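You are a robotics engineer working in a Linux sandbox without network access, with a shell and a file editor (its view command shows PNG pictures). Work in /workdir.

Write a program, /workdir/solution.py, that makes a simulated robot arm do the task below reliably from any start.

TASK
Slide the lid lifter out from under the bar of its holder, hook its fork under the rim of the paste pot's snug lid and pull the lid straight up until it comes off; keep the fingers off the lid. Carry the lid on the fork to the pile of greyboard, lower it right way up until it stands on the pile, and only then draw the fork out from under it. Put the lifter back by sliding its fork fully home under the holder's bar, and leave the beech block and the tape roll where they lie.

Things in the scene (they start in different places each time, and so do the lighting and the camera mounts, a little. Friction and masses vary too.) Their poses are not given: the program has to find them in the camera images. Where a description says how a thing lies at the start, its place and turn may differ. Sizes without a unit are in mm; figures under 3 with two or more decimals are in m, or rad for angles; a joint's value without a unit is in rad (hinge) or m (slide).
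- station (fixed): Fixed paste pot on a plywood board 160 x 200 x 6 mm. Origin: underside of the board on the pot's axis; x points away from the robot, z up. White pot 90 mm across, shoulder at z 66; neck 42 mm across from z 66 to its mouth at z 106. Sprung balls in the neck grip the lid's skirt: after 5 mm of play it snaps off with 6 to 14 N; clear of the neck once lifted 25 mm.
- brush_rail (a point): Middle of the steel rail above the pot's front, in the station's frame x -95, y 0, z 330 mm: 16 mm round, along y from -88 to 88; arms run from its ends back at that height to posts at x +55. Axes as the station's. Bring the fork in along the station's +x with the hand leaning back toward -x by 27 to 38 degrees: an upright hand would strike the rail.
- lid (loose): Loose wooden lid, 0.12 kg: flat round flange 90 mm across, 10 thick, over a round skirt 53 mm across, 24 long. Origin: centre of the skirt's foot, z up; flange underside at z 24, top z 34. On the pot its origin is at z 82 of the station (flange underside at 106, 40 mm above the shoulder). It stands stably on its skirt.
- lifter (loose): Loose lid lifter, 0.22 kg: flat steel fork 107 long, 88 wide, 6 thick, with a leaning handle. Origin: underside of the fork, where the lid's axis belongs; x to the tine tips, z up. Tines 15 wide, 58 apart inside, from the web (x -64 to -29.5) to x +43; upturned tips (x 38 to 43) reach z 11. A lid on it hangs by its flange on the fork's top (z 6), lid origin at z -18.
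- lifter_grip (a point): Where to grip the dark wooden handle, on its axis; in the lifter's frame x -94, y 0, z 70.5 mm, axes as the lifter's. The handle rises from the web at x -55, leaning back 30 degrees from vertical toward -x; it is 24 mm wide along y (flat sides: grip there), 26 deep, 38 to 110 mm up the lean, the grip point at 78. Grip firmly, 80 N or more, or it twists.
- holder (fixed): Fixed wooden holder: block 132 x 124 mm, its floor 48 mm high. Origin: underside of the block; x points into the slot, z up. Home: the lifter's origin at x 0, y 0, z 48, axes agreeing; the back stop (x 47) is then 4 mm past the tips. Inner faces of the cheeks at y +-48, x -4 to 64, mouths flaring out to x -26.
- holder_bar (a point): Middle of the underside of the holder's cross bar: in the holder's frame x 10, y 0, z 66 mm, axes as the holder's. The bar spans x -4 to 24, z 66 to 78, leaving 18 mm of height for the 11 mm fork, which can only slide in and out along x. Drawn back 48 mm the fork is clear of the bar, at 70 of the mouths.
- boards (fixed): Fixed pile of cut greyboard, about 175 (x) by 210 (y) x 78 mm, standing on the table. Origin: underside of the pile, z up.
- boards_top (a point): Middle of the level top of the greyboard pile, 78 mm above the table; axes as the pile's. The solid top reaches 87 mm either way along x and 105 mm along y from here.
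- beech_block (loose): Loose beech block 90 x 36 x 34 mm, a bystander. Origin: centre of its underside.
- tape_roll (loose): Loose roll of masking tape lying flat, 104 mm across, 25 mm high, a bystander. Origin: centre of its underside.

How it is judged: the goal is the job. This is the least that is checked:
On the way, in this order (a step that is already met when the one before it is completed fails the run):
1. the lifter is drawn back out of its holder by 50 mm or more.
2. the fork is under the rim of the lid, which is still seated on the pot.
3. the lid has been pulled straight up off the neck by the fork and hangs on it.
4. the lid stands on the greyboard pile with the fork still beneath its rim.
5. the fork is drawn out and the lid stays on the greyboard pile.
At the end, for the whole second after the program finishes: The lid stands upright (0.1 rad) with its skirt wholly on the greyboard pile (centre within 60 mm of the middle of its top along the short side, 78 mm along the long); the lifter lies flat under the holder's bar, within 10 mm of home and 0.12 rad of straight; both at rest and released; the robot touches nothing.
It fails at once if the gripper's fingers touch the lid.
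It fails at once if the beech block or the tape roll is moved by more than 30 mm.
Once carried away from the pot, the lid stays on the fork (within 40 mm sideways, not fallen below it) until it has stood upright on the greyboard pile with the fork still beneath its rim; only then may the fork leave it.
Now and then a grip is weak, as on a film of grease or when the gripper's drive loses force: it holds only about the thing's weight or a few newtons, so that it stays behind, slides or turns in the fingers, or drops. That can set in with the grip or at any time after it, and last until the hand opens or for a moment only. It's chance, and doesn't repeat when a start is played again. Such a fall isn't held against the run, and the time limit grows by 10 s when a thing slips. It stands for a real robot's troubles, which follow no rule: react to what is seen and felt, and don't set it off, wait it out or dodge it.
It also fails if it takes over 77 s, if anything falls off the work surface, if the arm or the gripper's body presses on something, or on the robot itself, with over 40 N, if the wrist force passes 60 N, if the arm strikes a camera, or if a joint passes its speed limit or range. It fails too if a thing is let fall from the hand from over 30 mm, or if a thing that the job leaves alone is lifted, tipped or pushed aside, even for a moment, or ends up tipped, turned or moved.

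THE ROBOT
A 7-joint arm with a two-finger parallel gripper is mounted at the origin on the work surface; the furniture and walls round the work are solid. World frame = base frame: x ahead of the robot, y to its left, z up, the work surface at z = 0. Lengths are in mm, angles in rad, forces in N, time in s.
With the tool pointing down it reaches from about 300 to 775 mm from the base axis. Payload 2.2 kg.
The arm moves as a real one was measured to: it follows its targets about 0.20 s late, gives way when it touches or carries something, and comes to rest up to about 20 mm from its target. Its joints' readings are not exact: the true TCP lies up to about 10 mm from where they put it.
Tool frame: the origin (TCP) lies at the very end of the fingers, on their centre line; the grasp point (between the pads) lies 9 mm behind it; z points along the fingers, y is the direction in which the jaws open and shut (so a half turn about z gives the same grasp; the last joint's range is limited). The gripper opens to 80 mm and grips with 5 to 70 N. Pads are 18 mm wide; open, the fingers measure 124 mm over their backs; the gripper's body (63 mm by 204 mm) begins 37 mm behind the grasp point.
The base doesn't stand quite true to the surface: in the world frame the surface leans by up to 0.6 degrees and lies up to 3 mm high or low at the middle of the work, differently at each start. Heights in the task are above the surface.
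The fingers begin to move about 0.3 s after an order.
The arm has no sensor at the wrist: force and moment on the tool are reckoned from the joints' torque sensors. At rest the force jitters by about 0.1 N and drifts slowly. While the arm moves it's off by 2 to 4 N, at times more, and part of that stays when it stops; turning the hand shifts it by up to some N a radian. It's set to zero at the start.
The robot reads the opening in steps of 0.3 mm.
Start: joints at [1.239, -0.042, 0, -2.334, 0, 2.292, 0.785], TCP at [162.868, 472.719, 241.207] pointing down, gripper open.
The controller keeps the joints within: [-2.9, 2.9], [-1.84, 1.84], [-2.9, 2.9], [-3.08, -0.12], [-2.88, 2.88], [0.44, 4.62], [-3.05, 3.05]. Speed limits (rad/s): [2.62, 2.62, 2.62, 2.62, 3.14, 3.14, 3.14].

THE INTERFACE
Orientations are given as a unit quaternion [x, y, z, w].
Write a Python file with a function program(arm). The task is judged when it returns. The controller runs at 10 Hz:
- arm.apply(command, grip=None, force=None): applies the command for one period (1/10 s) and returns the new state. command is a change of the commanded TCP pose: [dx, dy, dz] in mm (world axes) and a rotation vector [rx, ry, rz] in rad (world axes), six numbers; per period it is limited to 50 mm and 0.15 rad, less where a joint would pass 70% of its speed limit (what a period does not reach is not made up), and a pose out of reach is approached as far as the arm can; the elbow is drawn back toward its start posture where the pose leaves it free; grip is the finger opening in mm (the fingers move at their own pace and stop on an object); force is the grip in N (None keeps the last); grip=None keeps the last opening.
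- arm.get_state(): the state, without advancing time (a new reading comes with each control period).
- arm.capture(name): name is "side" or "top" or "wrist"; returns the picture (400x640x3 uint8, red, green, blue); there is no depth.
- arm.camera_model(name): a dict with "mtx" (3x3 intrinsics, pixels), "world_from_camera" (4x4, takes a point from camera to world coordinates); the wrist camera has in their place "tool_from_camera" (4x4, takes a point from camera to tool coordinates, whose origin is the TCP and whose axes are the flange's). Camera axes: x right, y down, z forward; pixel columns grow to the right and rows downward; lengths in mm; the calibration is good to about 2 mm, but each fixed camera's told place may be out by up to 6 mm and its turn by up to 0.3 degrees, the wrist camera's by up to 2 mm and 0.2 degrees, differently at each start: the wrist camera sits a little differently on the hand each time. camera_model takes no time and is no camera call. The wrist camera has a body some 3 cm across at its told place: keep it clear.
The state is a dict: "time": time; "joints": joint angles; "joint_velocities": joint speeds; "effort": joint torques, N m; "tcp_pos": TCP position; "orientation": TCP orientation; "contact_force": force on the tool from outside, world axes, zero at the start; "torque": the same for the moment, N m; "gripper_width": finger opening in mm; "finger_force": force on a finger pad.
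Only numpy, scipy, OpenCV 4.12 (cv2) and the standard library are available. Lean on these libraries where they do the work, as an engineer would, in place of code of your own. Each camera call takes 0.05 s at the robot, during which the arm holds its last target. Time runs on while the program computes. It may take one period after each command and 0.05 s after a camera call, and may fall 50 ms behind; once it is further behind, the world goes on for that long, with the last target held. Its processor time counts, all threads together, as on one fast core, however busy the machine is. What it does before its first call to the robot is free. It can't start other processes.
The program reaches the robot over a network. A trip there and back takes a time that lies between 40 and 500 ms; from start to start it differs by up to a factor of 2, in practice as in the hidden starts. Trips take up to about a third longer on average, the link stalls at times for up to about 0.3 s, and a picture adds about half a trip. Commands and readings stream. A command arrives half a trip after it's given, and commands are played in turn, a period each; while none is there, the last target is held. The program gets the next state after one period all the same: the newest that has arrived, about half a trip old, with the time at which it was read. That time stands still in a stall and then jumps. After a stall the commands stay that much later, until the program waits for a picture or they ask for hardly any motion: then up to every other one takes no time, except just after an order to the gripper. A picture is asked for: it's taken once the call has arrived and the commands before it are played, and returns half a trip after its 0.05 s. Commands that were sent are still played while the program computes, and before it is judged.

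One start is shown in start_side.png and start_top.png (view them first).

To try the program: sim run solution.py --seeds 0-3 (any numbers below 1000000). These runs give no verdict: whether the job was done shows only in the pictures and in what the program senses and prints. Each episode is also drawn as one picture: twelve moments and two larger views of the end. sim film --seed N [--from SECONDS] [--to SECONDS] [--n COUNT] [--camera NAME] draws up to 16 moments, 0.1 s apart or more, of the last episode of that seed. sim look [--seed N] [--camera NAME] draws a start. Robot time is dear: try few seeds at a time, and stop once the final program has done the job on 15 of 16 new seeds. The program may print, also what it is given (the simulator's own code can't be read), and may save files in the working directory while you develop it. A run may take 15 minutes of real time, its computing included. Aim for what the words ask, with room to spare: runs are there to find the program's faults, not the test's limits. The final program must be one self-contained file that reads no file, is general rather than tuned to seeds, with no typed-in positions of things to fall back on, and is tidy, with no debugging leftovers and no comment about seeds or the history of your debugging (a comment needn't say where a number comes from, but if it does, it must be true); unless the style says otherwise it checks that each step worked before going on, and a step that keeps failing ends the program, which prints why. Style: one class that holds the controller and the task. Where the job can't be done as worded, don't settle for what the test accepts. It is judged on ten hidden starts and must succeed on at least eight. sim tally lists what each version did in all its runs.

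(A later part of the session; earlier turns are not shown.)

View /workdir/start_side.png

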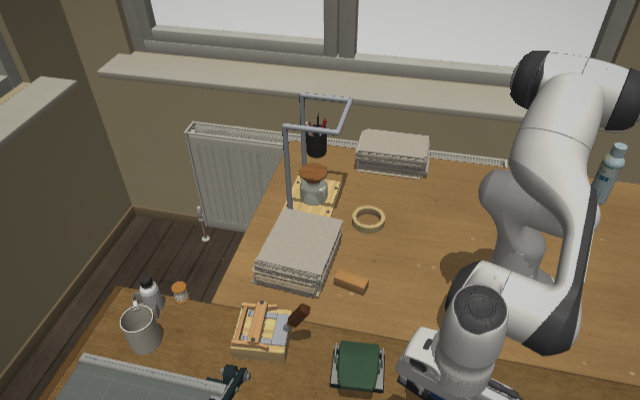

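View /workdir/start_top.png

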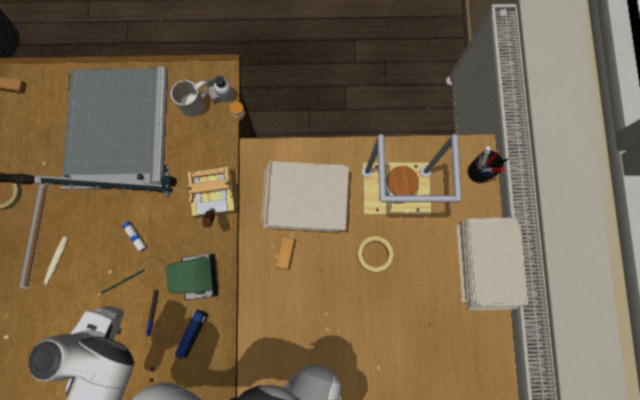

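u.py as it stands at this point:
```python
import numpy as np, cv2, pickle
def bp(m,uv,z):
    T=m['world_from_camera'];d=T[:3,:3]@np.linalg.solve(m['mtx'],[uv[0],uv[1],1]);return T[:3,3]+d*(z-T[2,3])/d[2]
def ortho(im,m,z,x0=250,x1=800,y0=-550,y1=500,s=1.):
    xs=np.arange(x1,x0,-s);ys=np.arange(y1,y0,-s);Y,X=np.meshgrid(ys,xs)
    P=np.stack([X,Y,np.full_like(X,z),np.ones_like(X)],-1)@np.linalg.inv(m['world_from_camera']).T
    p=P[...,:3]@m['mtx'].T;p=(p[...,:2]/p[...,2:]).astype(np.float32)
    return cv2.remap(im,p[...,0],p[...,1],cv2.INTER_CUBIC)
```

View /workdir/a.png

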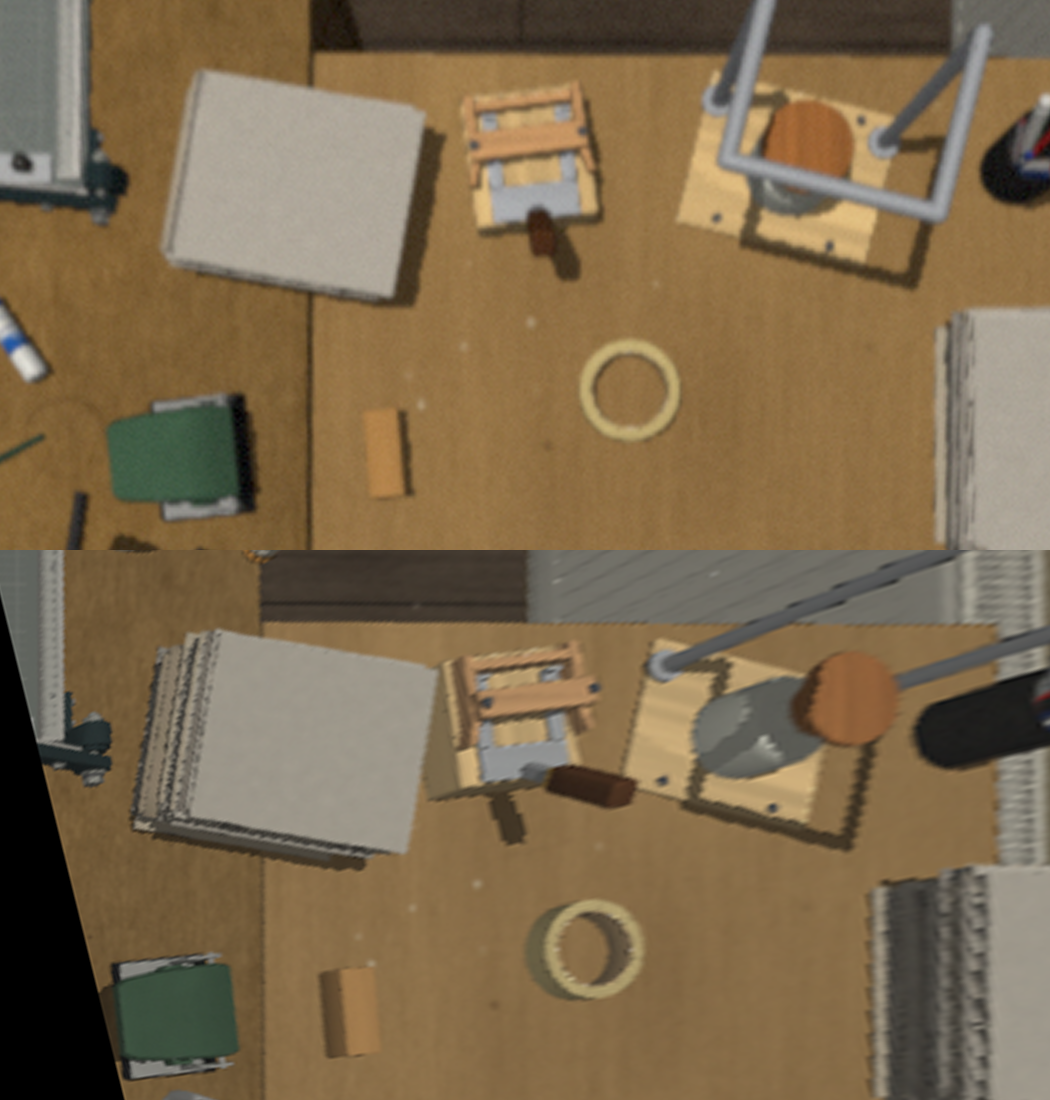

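```bash
cd /workdir; cat > ex1.py <<'E'
import numpy as np, cv2, pickle
from scipy.spatial.transform import Rotation as R
def ori(yaw,lean,back):
    return R.from_euler('z',yaw)*R.from_euler('y',-np.radians(lean))*R.from_euler('x',np.pi)*R.from_euler('z',np.pi*back)
def program(arm):
    s=arm.get_state(); log=[]; shots=[]
    c={'p':s['tcp_pos'].copy(),'r':R.from_quat(s['orientation'])}
    def step(p,r,**k):
        s=arm.apply(np.r_[p-c['p'],(r*c['r'].inv()).as_rotvec()],**k); c['p']=p;c['r']=r
        log.append((p,r.as_quat(),s)); return s
    def go(p,r,T,hold=10):
        p0,r0=c['p'],c['r'];rv=(r*r0.inv()).as_rotvec();n=int(T*10)
        for i in range(1,n+1):
            u=i/n;u=u*u*(3-2*u); step(p0+(np.array(p)-p0)*u,R.from_rotvec(rv*u)*r0)
        for i in range(hold): s=step(c['p'],c['r'])
        if hold: print(np.round(s['tcp_pos']-c['p'],1),np.round((R.from_quat(s['orientation'])*c['r'].inv()).as_rotvec(),3),np.round(s['joints'],2),np.round(s['contact_force'],1))
    def shot(): 
        im=arm.capture('wrist'); shots.append((im,arm.get_state(),arm.capture('side')))
    def at(o,yaw,v): return np.array([o[0],o[1],0])+R.from_euler('z',yaw).apply(v)
    H=(647,-29);hy=.125;S=(632,-288);sy=-.22
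    go([430,150,260],ori(0.3,20,0),2.5,0)
    go(at(H,hy,[-125,0,180]),ori(hy,30,0),1.5);shot()
    go(at(S,sy,[-200,0,180]),ori(sy,30,0),2);shot()
    go(at(S,sy,[-200,0,180]),ori(1.6,0,0),2.5,0)
    go(at(S,sy,[-200,0,180]),ori(sy,33,1),2.5);shot()
    go(at(S,sy,[-120,0,180]),ori(sy,33,1),1.5);shot()
    go(at(S,sy,[-150,0,180]),ori(.28,33,1),1.5);shot()
    go(at(H,hy,[-125,0,180]),ori(hy,33,1),2);shot()
    # small moves
    p=c['p'].copy()
    for k in range(3):
        d=np.eye(3)[k]
        for i in list(range(0,16))+list(range(16,-1,-1)): step(p+d*i*.7,c['r'])
    pickle.dump(dict(log=log,shots=shots,m=arm.camera_model('wrist')),open('d/ex1.pkl','wb'))
E
sim run ex1.py --seeds 0; python3 -c "
from u import *
d=pickle.load(open('d/ex1.pkl','rb'))
ims=[s[0][...,::-1] for s in d['shots']]
cv2.imwrite('a.png',np.vstack([np.hstack(ims[i:i+2]) for i in (0,2,4)]))
ims=[s[2][...,::-1] for s in d['shots']]
cv2.imwrite('b.png',np.vstack([np.hstack(ims[i:i+2]) for i in (0,2,4)]))
np.set_printoptions(precision=1,suppress=True,linewidth=200)
L=d['log']
for p,q,s in L[:55]+L[-100:]: print(round(s['time'],2),p,s['tcp_pos']-p,s['contact_force'])
"
```

View /workdir/a.png

View /workdir/b.png

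```text
seed 0: ran (36.43 s)
  peaks (forces smoothed over 0.04 s; joint_speed as a share of its limit): {'wrist_N': 1.11, 'joint_speed': 0.7}
  printed:
    [-12.3  15.5   1.8] [0.002 0.027 0.005] [ 0.68  0.06 -0.6  -2.57  1.06  3.08 -0.3 ] [ 4.  -5.1  1.9]
    [-5.6 14.2 -1.5] [-0.001  0.036  0.003] [ 0.   -0.   -0.36 -2.63  1.07  3.08 -0.42] [ 6.4 -6.3  2.9]
    [-5.7 12.4  8.9] [ 0.024  0.057 -0.105] [ 0.73 -0.1  -1.16 -2.72  0.51  3.2  -2.99] [-9.1 -6.5 -4.1]
    [-9.4 17.9 10.1] [ 0.024  0.032 -0.105] [ 1.96 -0.17 -2.45 -2.53 -0.09  3.19 -2.46] [-9.9 -7.  -5.1]
    [-7.  16.   8.1] [ 0.011  0.05  -0.13 ] [ 1.18 -0.46 -1.78 -2.53 -0.29  2.99 -2.93] [-7.3 -8.9 -4.1]
    [-7.8 13.9  7.9] [ 0.025  0.06  -0.091] [ 1.8  -0.1  -1.87 -2.66  0.1   3.21 -2.57] [-8.6 -9.1 -5.8]
seed 0 drawn, picture: /workdir/pics/film_2_0.png
1 run
0.03 [163.4 469.2 236.8] [-1.2  1.5 -0.1] [ 0.1  0.1 -0. ]
0.14 [167.  464.9 237.1] [-4.9  5.8 -0.4] [ 0.1  0.  -0. ]
0.23 [172.8 458.  237.6] [-10.7  12.8  -0.9] [-0.1 -0.1 -0. ]
0.35 [180.6 448.7 238.3] [-17.6  21.3  -2. ] [-1.  -0.7  0.5]
0.45 [190.  437.4 239.1] [-24.   30.   -4.3] [-1.1 -0.8 -0.6]
0.53 [201.1 424.2 240.1] [-30.6  39.6  -6.4] [-0.8  0.5 -1.3]
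0.65 [213.4 409.4 241.1] [-33.9  46.8  -8.4] [0.1 0.8 0.1]
0.72 [226.9 393.2 242.3] [-40.7  56.8  -9.4] [-0.4  2.  -2.3]
0.84 [241.3 376.  243.6] [-40.4  59.3  -9.7] [-0.1  0.6  0.4]
0.95 [256.4 357.8 244.9] [-41.2  61.9  -9.4] [ 0.5 -0.2 -0.2]
1.03 [272.1 339.1 246.3] [-45.   67.3  -9.5] [1.2 0.9 0.2]
1.15 [288.1 320.  247.6] [-43.7  66.1  -9.2] [ 1.5 -0.3 -0.9]
1.23 [304.1 300.8 249. ] [-46.9  69.9  -9.3] [ 2.1 -1.2 -0.8]
1.34 [320.1 281.6 250.4] [-45.8  68.1  -9. ] [ 1.4 -1.1  0.7]
1.43 [335.7 262.9 251.8] [-46.9  68.7  -8.9] [2.  0.3 0.5]
1.53 [350.9 244.8 253.1] [-46.3  66.9  -8.7] [ 0.8 -1.   1. ]
1.64 [365.3 227.5 254.4] [-43.8  62.6  -8.3] [ 5.2 -1.2  0.7]
1.72 [378.8 211.4 255.5] [-46.   64.1  -8.3] [ 3.2 -1.1 -0.3]
1.82 [391.1 196.6 256.6] [-42.5  58.3  -7.8] [ 4.7 -2.1  1.3]
1.92 [402.1 183.4 257.6] [-40.8  55.   -7.5] [ 4.6 -1.6  0.2]
2.04 [411.6 172.  258.4] [-34.   45.3  -6.7] [ 4.  -1.2 -0.3]
2.15 [419.4 162.7 259.1] [-29.2  38.1  -5.8] [ 3.8 -1.5 -0.1]
2.24 [425.1 155.8 259.6] [-25.7  32.3  -4.6] [ 3.2 -2.5  1.3]
2.35 [428.7 151.5 259.9] [-20.2  23.6  -2.7] [ 4.9 -4.2 -0.4]
2.45 [430. 150. 260.] [-14.9  15.3  -1.2] [ 4.2 -3.   1.7]
2.55 [431.2 147.5 259. ] [-11.2  10.2   0.6] [ 5.1 -4.1  1.7]
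2.65 [434.5 140.5 256.1] [-11.3  12.1   3.4] [ 5.9 -4.   1.4]
2.75 [439.7 129.8 251.7] [-14.5  19.9   7.5] [ 4.4 -4.1  1.2]
2.84 [446.3 115.9 246. ] [-19.2  31.3  12.6] [ 4.1 -3.9  1.5]
2.95 [454.1  99.6 239.3] [-23.4  42.7  17.8] [ 5.5 -2.8  3.2]
3.05 [462.7  81.5 231.8] [-27.5  52.6  22. ] [ 6.9 -2.4  1.1]
3.15 [471.8  62.4 224. ] [-30.5  59.2  24.7] [ 4.4 -4.5  1.2]
3.25 [481.1  43.  216. ] [-32.5  62.6  26.4] [ 4.8 -4.   3.6]
3.33 [490.2  23.9 208.2] [-35.6  68.2  29. ] [ 4.  -3.8  2.1]
3.45 [498.9   5.9 200.7] [-33.7  62.3  27. ] [ 3.2 -3.4  3.9]
3.54 [506.7 -10.5 194. ] [-34.4  59.2  26. ] [ 4.2 -3.4  2.1]
3.62 [513.3 -24.3 188.3] [-35.8  55.6  24. ] [ 4.6 -6.6  1.2]
3.75 [518.5 -35.1 183.9] [-33.8  43.4  17.6] [ 3.9 -4.6  0.5]
3.85 [521.8 -42.1 181. ] [-32.4  38.4  13.8] [ 3.7 -6.7  3.5]
3.95 [523.  -44.6 180. ] [-29.   32.9  10.6] [ 3.2 -4.8  3. ]
4.05 [523.  -44.6 180. ] [-24.1  25.6   8.3] [ 3.7 -3.2  2.7]
4.14 [523.  -44.6 180. ] [-19.8  19.6   7. ] [ 4.8 -4.8  3.4]
4.25 [523.  -44.6 180. ] [-15.7  16.1   5.6] [ 6.2 -4.9  3.4]
4.33 [523.  -44.6 180. ] [-13.9  15.3   4.7] [ 4.9 -4.7  1.7]
4.44 [523.  -44.6 180. ] [-12.8  15.5   3.8] [ 4.6 -5.   1.2]
4.55 [523.  -44.6 180. ] [-12.6  15.6   3.2] [ 4.5 -5.2  2.2]
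4.65 [523.  -44.6 180. ] [-12.5  15.5   2.8] [ 4.1 -5.4  2.1]
4.75 [523.  -44.6 180. ] [-12.5  15.4   2.5] [ 4.1 -5.3  2.3]
4.85 [523.  -44.6 180. ] [-12.4  15.4   2.2] [ 4.1 -5.4  2.3]
4.95 [523.  -44.6 180. ] [-12.3  15.5   1.8] [ 4.  -5.1  1.9]
5.52 [522.4 -46.  180. ] [-11.4  16.8   1. ] [ 3.8 -5.7  2.4]
5.62 [520.6 -50.2 180. ] [-9.5 21.1  1.1] [ 3.6 -5.5  2.3]
5.72 [517.7 -56.7 180. ] [-6.7 27.7  1. ] [ 4.  -5.8  2.5]
5.83 [514.  -65.4 180. ] [-3.1 35.3  0.7] [ 3.6 -4.6  2.1]
5.92 [509.5 -75.8 180. ] [ 1.1 42.   0.5] [ 4.8 -5.5  2.2]
24.06 [523.  -44.6 180. ] [-7.8 13.9  7.9] [-8.6 -9.1 -5.8]
25.02 [523.  -44.6 180. ] [-7.8 13.8  7.9] [-8.6 -9.  -5.3]
25.12 [523.7 -44.6 180. ] [-8.4 13.8  7.9] [-8.6 -9.2 -5.4]
25.22 [524.4 -44.6 180. ] [-9.1 13.8  7.9] [-8.6 -9.  -5.4]
25.32 [525.1 -44.6 180. ] [-9.9 13.6  7.7] [-8.7 -8.7 -5.1]
25.42 [525.8 -44.6 180. ] [-10.7  13.2   7.2] [-7.8 -8.9 -4.8]
25.5 [526.5 -44.6 180. ] [-11.4  13.1   6.7] [-8.4 -8.8 -4.4]
25.6 [527.2 -44.6 180. ] [-12.1  13.3   6.1] [-8.2 -9.1 -4.3]
25.69 [527.9 -44.6 180. ] [-12.6  13.4   5.7] [-8.3 -9.  -3.8]
25.78 [528.6 -44.6 180. ] [-12.8  13.5   5.6] [-8.6 -8.8 -2.9]
25.78 [529.3 -44.6 180. ] [-13.5  13.5   5.6] [-8.6 -8.8 -2.9]
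26.01 [530.  -44.6 180. ] [-12.5  13.3   5.8] [-8.6 -8.7 -2.2]
26.12 [530.7 -44.6 180. ] [-12.6  13.4   5.9] [-8.4 -8.8 -2.3]
26.22 [531.4 -44.6 180. ] [-12.8  13.4   5.9] [-8.8 -9.1 -3. ]
26.32 [532.1 -44.6 180. ] [-13.   13.1   6. ] [-9.  -9.2 -3.3]
26.42 [532.8 -44.6 180. ] [-13.1  12.9   6. ] [-9.6 -9.5 -3.4]
26.52 [533.5 -44.6 180. ] [-13.1  12.9   6.1] [-9.5 -9.5 -3.2]
26.6 [534.2 -44.6 180. ] [-13.2  12.9   6.2] [-9.8 -9.9 -3.8]
26.71 [533.5 -44.6 180. ] [-11.8  12.9   6.4] [-9.8 -9.6 -4.1]
26.82 [532.8 -44.6 180. ] [-10.4  12.8   6.5] [ -9.3 -10.2  -3.8]
26.89 [532.1 -44.6 180. ] [-9.2 12.7  6.6] [ -9.8 -10.3  -4.3]
26.92 [531.4 -44.6 180. ] [-8.3 12.7  6.7] [ -9.7 -10.4  -4.3]
26.92 [530.7 -44.6 180. ] [-7.6 12.7  6.7] [ -9.7 -10.4  -4.3]
27.18 [530.  -44.6 180. ] [-6.5 13.3  6.9] [-9.  -9.7 -4.6]
27.32 [529.3 -44.6 180. ] [-5.8 13.7  7. ] [-8.7 -9.6 -5.1]
27.42 [528.6 -44.6 180. ] [-4.9 14.   7.4] [-8.2 -9.4 -4.5]
27.49 [527.9 -44.6 180. ] [-4.1 14.1  7.9] [-8.4 -9.1 -4.4]
27.62 [527.2 -44.6 180. ] [-3.1 14.   8.8] [-9.  -8.5 -4.4]
27.72 [526.5 -44.6 180. ] [-2.3 13.9  9.5] [-8.8 -8.7 -4.6]
27.82 [525.8 -44.6 180. ] [-1.6 13.9 10. ] [-9.4 -9.  -4.7]
27.92 [525.1 -44.6 180. ] [-1.4 14.  10.1] [-9.5 -8.5 -4.5]
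28.01 [524.4 -44.6 180. ] [-1.3 14.2 10.1] [-10.   -8.6  -4.4]
28.12 [523.7 -44.6 180. ] [-1.4 14.4 10. ] [-9.6 -8.4 -4. ]
28.22 [523.  -44.6 180. ] [-1.4 14.5 10. ] [-9.7 -8.5 -4.5]
28.32 [523.  -44.6 180. ] [-2.1 14.7 10. ] [-9.3 -8.4 -4.4]
28.42 [523.  -43.9 180. ] [-2.8 14.1 10. ] [-8.7 -8.3 -4.1]
28.42 [523.  -43.2 180. ] [-2.8 13.4 10. ] [-8.7 -8.3 -4.1]
28.42 [523.  -42.5 180. ] [-2.8 12.7 10. ] [-8.7 -8.3 -4.1]
28.72 [523.  -41.8 180. ] [-4.6 12.2  9.9] [-7.3 -7.8 -4.4]
28.82 [523.  -41.1 180. ] [-4.7 11.7  9.8] [-7.8 -7.2 -4.6]
28.89 [523.  -40.4 180. ] [-4.8 11.3  9.8] [-8.  -7.6 -4.3]
29.02 [523.  -39.7 180. ] [-4.9 10.8  9.7] [-7.9 -7.6 -4.1]
29.1 [523. -39. 180.] [-5.  10.   9.6] [-8.  -8.  -4.1]
29.22 [523.  -38.3 180. ] [-5.   9.3  9.6] [-8.1 -8.  -4.3]
29.31 [523.  -37.6 180. ] [-5.1  8.6  9.5] [-7.9 -8.2 -4.3]
29.42 [523.  -36.9 180. ] [-5.1  8.6  9.4] [-7.9 -8.3 -4.6]
29.51 [523.  -36.2 180. ] [-5.1  9.   9.4] [-8.2 -8.6 -4.6]
29.62 [523.  -35.5 180. ] [-5.   9.8  9.4] [-8.6 -8.1 -5.3]
29.72 [523.  -34.8 180. ] [-5.  10.4  9.4] [-7.9 -8.1 -5.5]
29.82 [523.  -34.1 180. ] [-5.  11.   9.5] [-8.6 -7.1 -5.2]
29.92 [523.  -33.4 180. ] [-5.  11.2  9.5] [-8.8 -7.  -4.8]
29.99 [523.  -34.1 180. ] [-5.1 12.4  9.4] [-8.7 -7.2 -4.4]
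30.12 [523.  -34.8 180. ] [-5.1 13.9  9.3] [-8.5 -7.7 -4.3]
30.15 [523.  -35.5 180. ] [-5.1 14.8  9.3] [-8.2 -7.5 -4. ]
30.15 [523.  -36.2 180. ] [-5.1 15.5  9.3] [-8.2 -7.5 -4. ]
30.42 [523.  -36.9 180. ] [-5.1 17.5  9.1] [-7.5 -7.5 -4.3]
30.51 [523.  -37.6 180. ] [-5.  18.2  9.2] [-7.4 -7.6 -4.3]
30.61 [523.  -38.3 180. ] [-5.  18.9  9.2] [-7.3 -7.7 -4.3]
30.7 [523. -39. 180.] [-5.1 19.6  9.1] [-7.4 -7.7 -4.3]
30.79 [523.  -39.7 180. ] [-5.  20.3  9.2] [-7.4 -7.6 -4.2]
30.91 [523.  -40.4 180. ] [-5.  20.7  9.2] [-7.7 -7.8 -3.9]
31.01 [523.  -41.1 180. ] [-5.1 20.4  9.2] [-7.4 -8.  -4.1]
31.12 [523.  -41.8 180. ] [-5.2 19.6  9.2] [-7.8 -8.  -4. ]
31.21 [523.  -42.5 180. ] [-5.2 19.1  9.2] [-7.4 -7.9 -4.2]
31.32 [523.  -43.2 180. ] [-5.3 18.7  9.2] [-6.8 -8.  -4.9]
31.42 [523.  -43.9 180. ] [-5.2 18.6  9.4] [-7.  -7.8 -4.8]
31.49 [523.  -44.6 180. ] [-5.2 18.8  9.5] [-7.2 -8.  -4.5]
31.62 [523.  -44.6 180. ] [-5.2 18.   9.6] [-7.9 -8.1 -4.1]
31.72 [523.  -44.6 180.7] [-5.2 17.4  9.1] [-7.6 -7.7 -4.1]
31.82 [523.  -44.6 181.4] [-5.2 16.7  8.5] [-7.8 -7.9 -3.8]
31.82 [523.  -44.6 182.1] [-5.2 16.7  7.8] [-7.8 -7.9 -3.8]
32.01 [523.  -44.6 182.8] [-5.2 15.5  7.3] [-7.2 -7.7 -3.9]
32.12 [523.  -44.6 183.5] [-5.2 15.6  6.9] [-7.2 -8.1 -4.1]
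32.19 [523.  -44.6 184.2] [-5.  15.9  6.9] [-7.5 -8.1 -3.8]
32.32 [523.  -44.6 184.9] [-4.7 16.2  7.3] [-7.9 -7.5 -3.8]
32.42 [523.  -44.6 185.6] [-4.7 16.1  7.5] [-7.7 -7.  -4. ]
32.52 [523.  -44.6 186.3] [-4.6 16.1  7.7] [-8.4 -7.8 -4.7]
32.6 [523.  -44.6 187. ] [-4.6 16.   7.8] [-8.2 -8.8 -4.5]
32.71 [523.  -44.6 187.7] [-4.6 16.1  8.1] [-8.4 -8.5 -3.8]
32.81 [523.  -44.6 188.4] [-4.6 16.1  8.3] [-9.1 -8.6 -3.3]
32.92 [523.  -44.6 189.1] [-4.6 16.1  8.6] [-10.1  -8.5  -3.1]
33.0 [523.  -44.6 189.8] [-4.6 16.1  8.8] [-9.7 -8.2 -2.6]
33.12 [523.  -44.6 190.5] [-4.7 15.9  9.2] [-9.6 -7.8 -2.5]
33.21 [523.  -44.6 191.2] [-4.8 15.9  9.3] [-9.1 -7.9 -2.8]
33.3 [523.  -44.6 190.5] [-4.9 15.8 10.7] [-8.6 -7.8 -3.1]
33.39 [523.  -44.6 189.8] [-5.  15.8 12.1] [-8.6 -7.4 -2.7]
33.51 [523.  -44.6 189.1] [-5.1 15.6 13.7] [-9.  -7.3 -3.6]
33.62 [523.  -44.6 188.4] [-5.2 15.6 15.2] [-8.7 -7.4 -4.1]
33.7 [523.  -44.6 187.7] [-5.2 15.  16.2] [-8.4 -7.2 -3.9]
33.8 [523.  -44.6 187. ] [-5.5 14.1 16.5] [-8.5 -7.3 -3.9]
33.89 [523.  -44.6 186.3] [-5.8 13.5 16.7] [-9. -8. -3.]
34.01 [523.  -44.6 185.6] [-6.2 13.4 16.4] [-8.8 -8.2 -3.6]
34.11 [523.  -44.6 184.9] [-6.5 13.6 15.9] [-8.8 -8.  -3.2]
34.19 [523.  -44.6 184.2] [-6.7 13.8 15.7] [-8.7 -7.9 -3.4]
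34.32 [523.  -44.6 183.5] [-7.1 14.1 14.9] [-8.2 -8.  -3.8]
34.39 [523.  -44.6 182.8] [-7.3 14.  14.7] [-7.5 -8.6 -4. ]
34.39 [523.  -44.6 182.1] [-7.3 14.  15.4] [-7.5 -8.6 -4. ]
34.6 [523.  -44.6 181.4] [-8.  13.8 13.8] [-7.9 -8.2 -2.7]
34.72 [523.  -44.6 180.7] [-8.3 13.8 13.2] [-7.9 -7.5 -1.9]
34.82 [523.  -44.6 180. ] [-8.6 13.6 12.9] [-8.  -8.3 -1.8]
```

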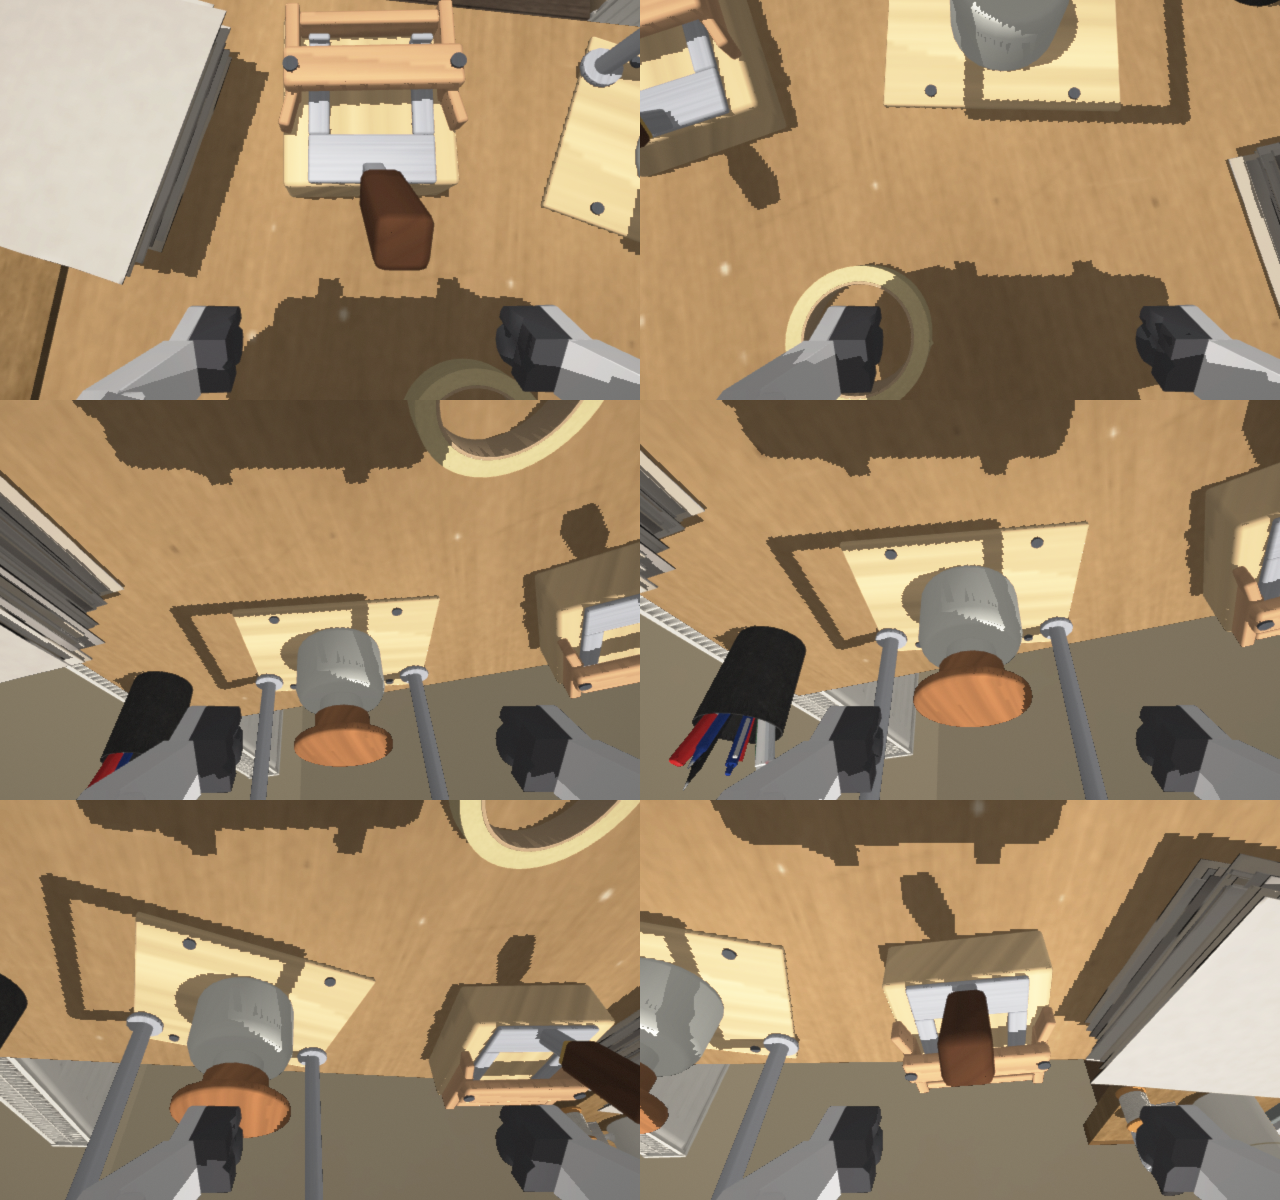

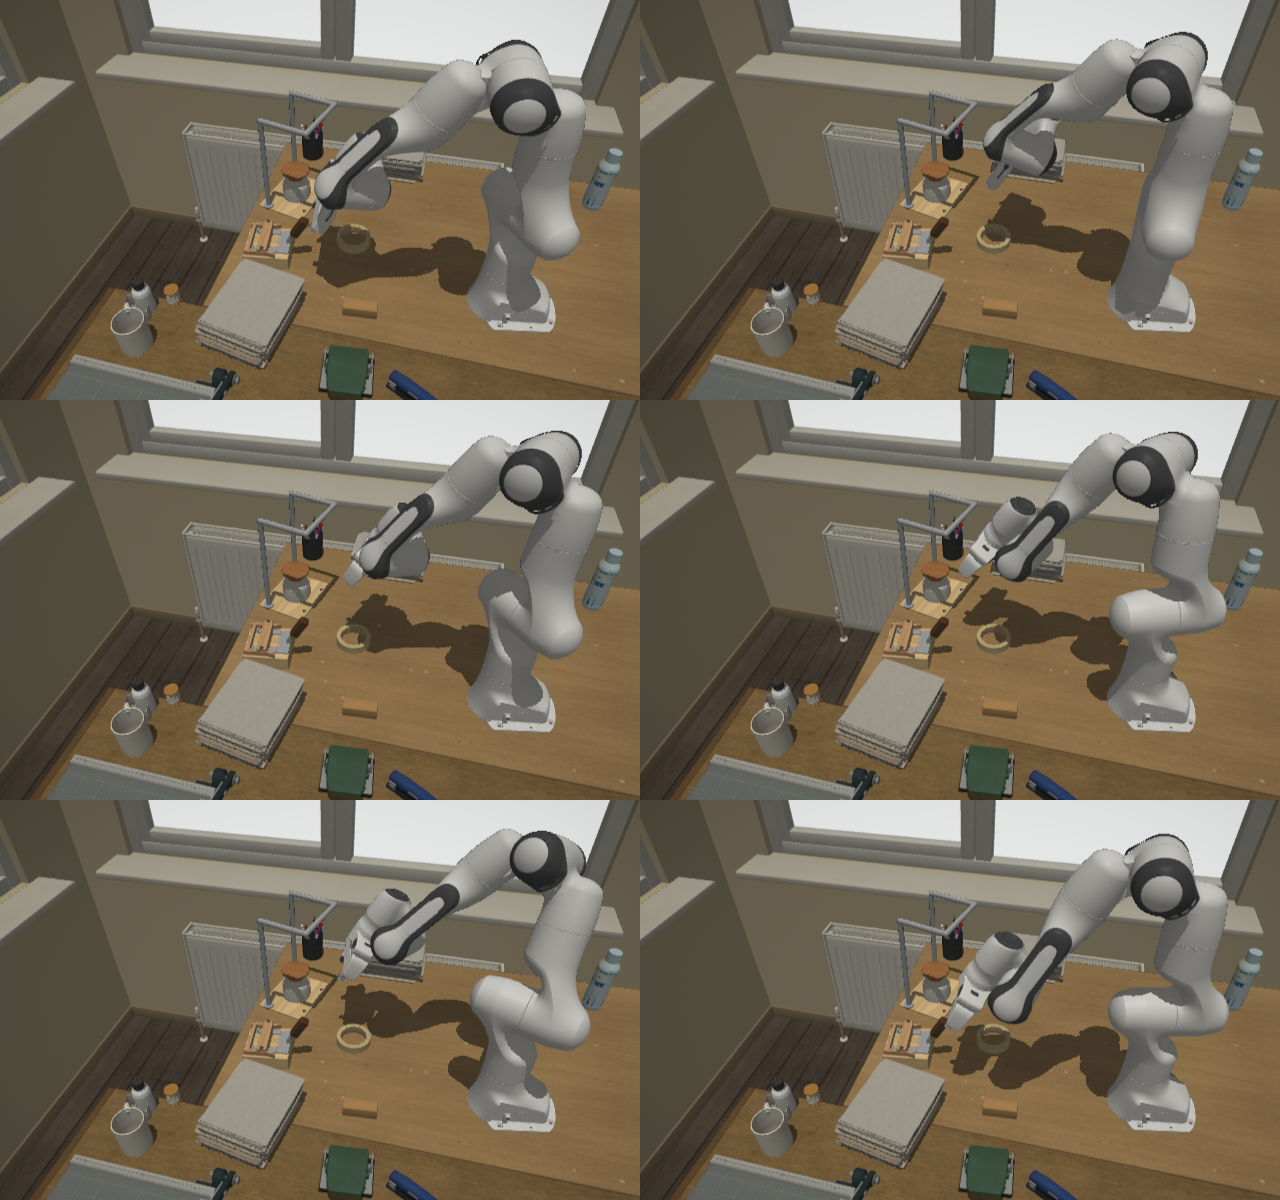

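```bash
cd /workdir; cat >> u.py <<'E'
from scipy.spatial.transform import Rotation as R
DH=[(0,333,0),(0,0,-np.pi/2),(0,316,np.pi/2),(82.5,0,np.pi/2),(-82.5,384,-np.pi/2),(0,0,np.pi/2),(88,0,np.pi/2)]
def fk(q,L=219.4):
    T=np.eye(4);Ts=[]
    for (a,d,al),t in zip(DH,q):
        ca,sa,c,s=np.cos(al),np.sin(al),np.cos(t),np.sin(t)
        T=T@np.array([[c,-s,0,a],[s*ca,c*ca,-sa,-d*sa],[s*sa,c*sa,ca,d*ca],[0,0,0,1]]);Ts.append(T)
    E=np.eye(4);E[:3,:3]=R.from_euler('z',-np.pi/4).as_matrix();E[2,3]=L
    E=T@E
    J=np.array([np.r_[np.cross(A[:3,2],E[:3,3]-A[:3,3])/1000,A[:3,2]] for A in Ts]).T
    return E,J,Ts
E
python3 -c "
from u import *
d=pickle.load(open('d/ex1.pkl','rb'))
np.set_printoptions(precision=2,suppress=True,linewidth=200)
L=d['log']
q0=np.array([1.239, -0.042, 0, -2.334, 0, 2.292, 0.785])
for i,(p,q,s) in list(enumerate(L))[:215:3]:
    E,J,_=fk(s['joints']); U,S,V=np.linalg.svd(J);n=V[-1]*np.sign(V[-1][0]); 
    print(i,round(s['time'],2),s['joints'],E[:3,3]-s['tcp_pos'],'n',n,round(n@s['joint_velocities'],2),round(n@(q0-s['joints']),2),round(S[-1],3))
"
```

```text
0 0.03 [ 1.24 -0.04  0.   -2.34 -0.    2.29  0.79] [-0.  -0.  -0.2] n [ 0.71  0.   -0.71  0.   -0.03 -0.    0.02] 0.0 0.0 0.219
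3 0.35 [ 1.24 -0.04 -0.   -2.34 -0.    2.29  0.79] [-0.  -0.  -0.2] n [ 0.71 -0.   -0.71  0.   -0.03 -0.    0.02] 0.02 -0.0 0.219
6 0.65 [ 1.22 -0.05 -0.02 -2.37 -0.    2.31  0.79] [-0.  -0.  -0.2] n [ 0.71 -0.   -0.7   0.   -0.05 -0.    0.04] -0.02 -0.0 0.22
9 0.95 [ 1.16 -0.12 -0.06 -2.45 -0.04  2.35  0.83] [ 0.01  0.   -0.2 ] n [ 0.7  -0.   -0.7   0.   -0.12 -0.    0.09] -0.04 0.0 0.224
12 1.23 [ 1.07 -0.22 -0.1  -2.55 -0.09  2.41  0.88] [ 0.01  0.01 -0.2 ] n [ 0.68 -0.01 -0.68  0.   -0.22 -0.01  0.16] -0.07 0.01 0.223
15 1.53 [ 0.95 -0.3  -0.15 -2.64 -0.15  2.48  0.93] [ 0.03  0.01 -0.2 ] n [ 0.64 -0.03 -0.66  0.01 -0.32 -0.03  0.23] -0.11 0.01 0.214
18 1.82 [ 0.82 -0.35 -0.19 -2.7  -0.19  2.55  0.95] [ 0.04  0.02 -0.2 ] n [ 0.6  -0.04 -0.64  0.01 -0.39 -0.04  0.28] -0.14 0.02 0.204
21 2.15 [ 0.69 -0.36 -0.22 -2.72 -0.21  2.63  0.96] [ 0.05  0.02 -0.19] n [ 0.58 -0.04 -0.62  0.02 -0.43 -0.04  0.3 ] -0.15 0.04 0.198
24 2.45 [ 0.6  -0.36 -0.24 -2.72 -0.21  2.67  0.96] [ 0.06  0.02 -0.19] n [ 0.56 -0.04 -0.61  0.02 -0.45 -0.04  0.32] -0.12 0.07 0.194
27 2.75 [ 0.56 -0.35 -0.24 -2.72 -0.21  2.7   0.96] [ 0.06  0.02 -0.19] n [ 0.56 -0.04 -0.61  0.02 -0.45 -0.04  0.32] -0.04 0.09 0.193
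30 3.05 [ 0.52 -0.33 -0.24 -2.72 -0.21  2.75  0.96] [ 0.07  0.02 -0.19] n [ 0.55 -0.04 -0.61  0.02 -0.46 -0.04  0.33] -0.14 0.11 0.187
33 3.33 [ 0.47 -0.27 -0.3  -2.74 -0.19  2.87  0.87] [ 0.07  0.02 -0.18] n [ 0.53 -0.04 -0.61  0.02 -0.48 -0.03  0.34] -0.17 0.12 0.153
36 3.62 [ 0.51 -0.17 -0.47 -2.74  0.03  3.02  0.62] [ 0.08  0.02 -0.18] n [ 0.5  -0.04 -0.6  -0.   -0.5   0.    0.37] -0.37 0.15 0.073
39 3.95 [ 0.86 -0.06 -0.8  -2.66  0.69  3.08  0.03] [ 0.09  0.02 -0.18] n [ 0.64 -0.05 -0.68 -0.03 -0.27  0.04  0.21] -0.13 -0.01 0.026
42 4.25 [ 0.88  0.04 -0.81 -2.58  1.05  3.08 -0.29] [ 0.1   0.01 -0.18] n [ 0.7   0.03 -0.7   0.02  0.11 -0.04 -0.08] -0.32 -0.48 0.033
45 4.55 [ 0.79  0.06 -0.71 -2.57  1.06  3.08 -0.3 ] [ 0.09  0.01 -0.18] n [ 0.7   0.04 -0.69  0.02  0.14 -0.05 -0.1 ] -0.42 -0.4 0.037
48 4.85 [ 0.71  0.06 -0.63 -2.57  1.06  3.08 -0.3 ] [ 0.09  0.01 -0.18] n [ 0.7   0.04 -0.69  0.02  0.13 -0.04 -0.1 ] -0.37 -0.27 0.04
51 5.62 [ 0.6   0.06 -0.52 -2.56  1.06  3.08 -0.3 ] [ 0.09  0.01 -0.18] n [ 0.7   0.03 -0.7   0.02  0.12 -0.04 -0.09] -0.0 -0.1 0.043
54 5.92 [ 0.56  0.06 -0.49 -2.56  1.06  3.08 -0.3 ] [ 0.09  0.01 -0.18] n [ 0.7   0.03 -0.7   0.02  0.12 -0.04 -0.09] -0.28 -0.04 0.044
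57 6.22 [ 0.47  0.06 -0.46 -2.57  1.06  3.08 -0.3 ] [ 0.09  0.01 -0.18] n [ 0.7   0.02 -0.7   0.02  0.11 -0.04 -0.08] -0.26 0.04 0.044
60 6.53 [ 0.38  0.04 -0.45 -2.59  1.06  3.08 -0.33] [ 0.09  0.   -0.18] n [ 0.71  0.02 -0.7   0.01  0.08 -0.03 -0.06] -0.22 0.17 0.043
63 6.83 [ 0.28  0.01 -0.45 -2.62  1.06  3.08 -0.35] [ 0.09 -0.01 -0.18] n [ 0.71  0.01 -0.71  0.    0.03 -0.01 -0.02] -0.23 0.32 0.042
66 7.12 [ 0.19 -0.   -0.45 -2.63  1.06  3.08 -0.38] [ 0.09 -0.01 -0.18] n [ 0.71 -0.   -0.71 -0.   -0.    0.    0.  ] -0.19 0.43 0.041
69 7.42 [ 0.12 -0.   -0.45 -2.63  1.06  3.08 -0.4 ] [ 0.09 -0.02 -0.18] n [ 0.71 -0.   -0.71 -0.   -0.01  0.    0.01] -0.13 0.48 0.041
72 7.7 [ 0.08 -0.   -0.44 -2.63  1.06  3.08 -0.41] [ 0.09 -0.02 -0.18] n [ 0.71 -0.   -0.71 -0.   -0.01  0.    0.01] -0.16 0.52 0.042
75 8.03 [ 0.04 -0.   -0.4  -2.63  1.07  3.08 -0.41] [ 0.09 -0.02 -0.18] n [ 0.71 -0.   -0.71 -0.   -0.01  0.    0.01] -0.16 0.57 0.043
78 8.32 [ 0.01 -0.   -0.37 -2.63  1.07  3.08 -0.42] [ 0.09 -0.02 -0.18] n [ 0.71 -0.   -0.71 -0.   -0.01  0.    0.01] -0.15 0.62 0.043
81 9.07 [-0.03 -0.   -0.33 -2.63  1.07  3.08 -0.42] [ 0.09 -0.02 -0.18] n [ 0.71 -0.   -0.71 -0.   -0.01  0.    0.01] -0.01 0.67 0.044
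84 9.37 [-0.05 -0.   -0.31 -2.63  1.06  3.06 -0.44] [ 0.09 -0.02 -0.18] n [ 0.71 -0.   -0.71 -0.   -0.01  0.    0.01] -0.11 0.7 0.047
87 9.67 [-0.09 -0.01 -0.3  -2.63  0.92  3.   -0.47] [ 0.09 -0.01 -0.18] n [ 0.71 -0.   -0.71 -0.   -0.02  0.01  0.01] -0.13 0.76 0.059
90 9.97 [-0.15 -0.02 -0.3  -2.62  0.72  2.9  -0.55] [ 0.08 -0.   -0.18] n [ 0.7  -0.01 -0.71 -0.01 -0.04  0.01  0.03] -0.12 0.83 0.082
93 10.26 [-0.19 -0.03 -0.29 -2.59  0.54  2.78 -0.69] [ 0.06  0.01 -0.19] n [ 0.7  -0.01 -0.71 -0.   -0.04  0.01  0.03] -0.12 0.86 0.116
96 10.55 [-0.23 -0.03 -0.27 -2.55  0.37  2.66 -0.85] [ 0.05  0.01 -0.19] n [ 0.7  -0.01 -0.71 -0.   -0.04  0.01  0.03] -0.12 0.9 0.156
99 10.87 [-0.26 -0.01 -0.25 -2.5   0.21  2.56 -1.03] [ 0.03  0.01 -0.2 ] n [ 0.71 -0.   -0.71 -0.   -0.02  0.    0.01] -0.12 0.91 0.19
102 11.17 [-0.28  0.   -0.22 -2.46  0.1   2.5  -1.17] [ 0.01  0.01 -0.2 ] n [ 0.71  0.   -0.71  0.    0.01 -0.   -0.  ] -0.11 0.91 0.207
105 11.44 [-0.29  0.02 -0.19 -2.44  0.03  2.47 -1.25] [ 0.   0.  -0.2] n [ 0.71  0.   -0.71  0.    0.02 -0.   -0.01] -0.09 0.92 0.213
108 11.77 [-0.31  0.02 -0.17 -2.44  0.    2.46 -1.29] [ 0.  -0.  -0.2] n [ 0.71  0.   -0.71  0.    0.02 -0.   -0.02] -0.08 0.94 0.216
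111 12.07 [-0.32  0.02 -0.15 -2.44 -0.03  2.47 -1.35] [ 0.  -0.  -0.2] n [ 0.71  0.   -0.71 -0.    0.02  0.   -0.02] -0.07 0.96 0.217
114 12.35 [-0.34  0.02 -0.14 -2.47 -0.07  2.56 -1.45] [ 0.01 -0.01 -0.2 ] n [ 0.71  0.   -0.71 -0.    0.03  0.   -0.02] -0.06 0.98 0.217
117 12.67 [-0.35  0.   -0.13 -2.54 -0.11  2.72 -1.62] [ 0.03 -0.02 -0.2 ] n [ 0.71  0.   -0.71 -0.    0.01  0.   -0.  ] -0.04 1.02 0.202
120 12.97 [-0.36 -0.01 -0.13 -2.61 -0.12  2.89 -1.85] [ 0.05 -0.03 -0.19] n [ 0.7  -0.   -0.71  0.   -0.03 -0.    0.02] -0.04 1.09 0.145
123 13.25 [-0.33 -0.02 -0.15 -2.68  0.06  3.04 -2.23] [ 0.07 -0.03 -0.19] n [ 0.7  -0.   -0.71 -0.   -0.07  0.    0.05] 0.31 1.15 0.077
126 13.57 [-0.05 -0.02 -0.35 -2.69  0.6   3.13 -2.86] [ 0.08 -0.03 -0.18] n [ 0.69 -0.01 -0.71 -0.01 -0.09  0.01  0.07] 1.77 0.95 0.03
129 13.87 [ 0.46 -0.04 -0.85 -2.69  0.65  3.16 -3.  ] [ 0.09 -0.03 -0.18] n [ 0.58 -0.05 -0.64 -0.05 -0.39  0.04  0.31] 2.03 1.28 0.013
132 14.15 [ 0.72 -0.08 -1.12 -2.71  0.58  3.19 -3.01] [ 0.09 -0.03 -0.17] n [ 0.1  -0.07 -0.23 -0.08 -0.75  0.05  0.6 ] 0.24 2.42 0.014
135 14.45 [ 0.73 -0.1  -1.15 -2.72  0.55  3.2  -3.01] [ 0.09 -0.03 -0.17] n [ 0.04 -0.07 -0.19 -0.08 -0.76  0.05  0.61] 0.08 2.45 0.016
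138 14.77 [ 0.73 -0.1  -1.15 -2.72  0.52  3.2  -3.  ] [ 0.09 -0.03 -0.17] n [ 0.03 -0.06 -0.18 -0.08 -0.77  0.04  0.61] 0.12 2.43 0.017
141 15.53 [ 0.73 -0.1  -1.16 -2.72  0.48  3.2  -2.97] [ 0.09 -0.03 -0.17] n [ 0.02 -0.06 -0.17 -0.07 -0.77  0.04  0.61] 0.01 2.39 0.017
144 15.82 [ 0.79 -0.1  -1.23 -2.72  0.46  3.2  -2.95] [ 0.09 -0.03 -0.17] n [ 0.02  0.05  0.13  0.07  0.77 -0.04 -0.61] -0.17 -2.41 0.018
147 16.12 [ 1.08 -0.1  -1.51 -2.69  0.43  3.2  -2.92] [ 0.09 -0.03 -0.17] n [ 0.14  0.05  0.01  0.06  0.77 -0.03 -0.61] -0.1 -2.51 0.019
150 16.4 [ 1.48 -0.11 -1.92 -2.64  0.32  3.2  -2.82] [ 0.1  -0.03 -0.17] n [ 0.27  0.04 -0.13  0.05  0.74 -0.02 -0.59] -0.08 -2.66 0.023
153 16.72 [ 1.84 -0.13 -2.29 -2.58  0.16  3.2  -2.67] [ 0.1  -0.03 -0.17] n [ 0.29  0.03 -0.15  0.02  0.74 -0.01 -0.59] -0.25 -2.66 0.033
156 17.02 [ 1.97 -0.16 -2.43 -2.54  0.05  3.19 -2.57] [ 0.1  -0.03 -0.17] n [ 0.29  0.04 -0.15  0.01  0.74 -0.   -0.59] -0.28 -2.59 0.043
159 17.32 [ 1.97 -0.17 -2.45 -2.53 -0.02  3.19 -2.52] [ 0.1  -0.03 -0.17] n [ 0.27  0.04 -0.13 -0.    0.74  0.   -0.6 ] -0.22 -2.49 0.046
162 17.6 [ 1.97 -0.17 -2.45 -2.53 -0.06  3.19 -2.48] [ 0.1  -0.03 -0.17] n [ 0.27  0.04 -0.13 -0.01  0.74  0.01 -0.6 ] -0.2 -2.42 0.045
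165 18.33 [ 1.95 -0.17 -2.45 -2.53 -0.14  3.19 -2.42] [ 0.1  -0.03 -0.17] n [ 0.26  0.04 -0.12 -0.02  0.74  0.01 -0.6 ] -0.0 -2.32 0.045
168 18.66 [ 1.93 -0.18 -2.43 -2.53 -0.14  3.19 -2.42] [ 0.1  -0.03 -0.17] n [ 0.26  0.05 -0.12 -0.02  0.75  0.01 -0.6 ] -0.12 -2.3 0.045
171 18.97 [ 1.74 -0.2  -2.25 -2.53 -0.16  3.16 -2.47] [ 0.1  -0.02 -0.17] n [ 0.23  0.07 -0.09 -0.02  0.76  0.02 -0.6 ] -0.09 -2.18 0.046
174 19.26 [ 1.49 -0.26 -2.02 -2.53 -0.19  3.12 -2.61] [ 0.1  -0.01 -0.17] n [ 0.16  0.1  -0.03 -0.03  0.77  0.02 -0.61] 0.05 -2.01 0.055
177 19.56 [ 1.31 -0.34 -1.88 -2.53 -0.23  3.06 -2.77] [ 0.1   0.   -0.17] n [ 0.11  0.14  0.02 -0.03  0.78  0.04 -0.6 ] 0.11 -1.92 0.069
180 19.86 [ 1.21 -0.41 -1.81 -2.53 -0.26  3.01 -2.89] [ 0.1   0.01 -0.17] n [ 0.08  0.18  0.03 -0.04  0.78  0.05 -0.59] 0.01 -1.87 0.083
183 20.17 [ 1.18 -0.46 -1.79 -2.53 -0.29  2.99 -2.93] [ 0.1   0.02 -0.17] n [ 0.07  0.2   0.04 -0.04  0.78  0.06 -0.58] 0.0 -1.84 0.09
186 20.45 [ 1.18 -0.46 -1.79 -2.53 -0.29  2.99 -2.93] [ 0.1   0.02 -0.17] n [ 0.07  0.2   0.04 -0.04  0.78  0.06 -0.58] -0.0 -1.84 0.091
189 20.77 [ 1.18 -0.46 -1.78 -2.53 -0.29  2.99 -2.93] [ 0.1   0.02 -0.17] n [ 0.07  0.2   0.04 -0.04  0.78  0.06 -0.58] 0.0 -1.84 0.091
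192 21.57 [ 1.18 -0.46 -1.78 -2.53 -0.29  2.99 -2.93] [ 0.1   0.02 -0.17] n [ 0.07  0.2   0.04 -0.04  0.78  0.06 -0.58] 0.0 -1.83 0.091
195 21.87 [ 1.18 -0.46 -1.77 -2.54 -0.29  2.99 -2.93] [ 0.1   0.02 -0.17] n [ 0.06  0.2   0.05 -0.04  0.78  0.06 -0.58] -0.04 -1.82 0.091
198 22.15 [ 1.2  -0.45 -1.74 -2.57 -0.28  3.02 -2.87] [ 0.1   0.02 -0.17] n [ 0.05  0.18  0.08 -0.04  0.78  0.05 -0.59] 0.0 -1.77 0.086
201 22.47 [ 1.27 -0.37 -1.7  -2.62 -0.21  3.09 -2.8 ] [ 0.1   0.02 -0.17] n [ 0.02  0.13  0.12 -0.03  0.78  0.03 -0.6 ] 0.06 -1.77 0.07
204 22.76 [ 1.33 -0.3  -1.68 -2.64 -0.13  3.13 -2.75] [ 0.1   0.02 -0.17] n [ 0.02  0.09  0.14 -0.02  0.78  0.02 -0.6 ] 0.21 -1.8 0.057
207 23.06 [ 1.46 -0.22 -1.67 -2.66 -0.02  3.17 -2.68] [ 0.1   0.02 -0.17] n [ 0.03  0.06  0.13 -0.    0.78  0.   -0.61] 0.18 -1.87 0.041
210 23.38 [ 1.65 -0.14 -1.75 -2.66  0.07  3.19 -2.61] [ 0.1   0.01 -0.17] n [ 0.08  0.05  0.08  0.01  0.78 -0.01 -0.62] 0.06 -2.03 0.026
213 23.65 [ 1.79 -0.1  -1.85 -2.66  0.1   3.2  -2.58] [ 0.1   0.01 -0.17] n [ 0.15  0.04  0.01  0.01  0.77 -0.01 -0.61] -0.01 -2.18 0.02
```

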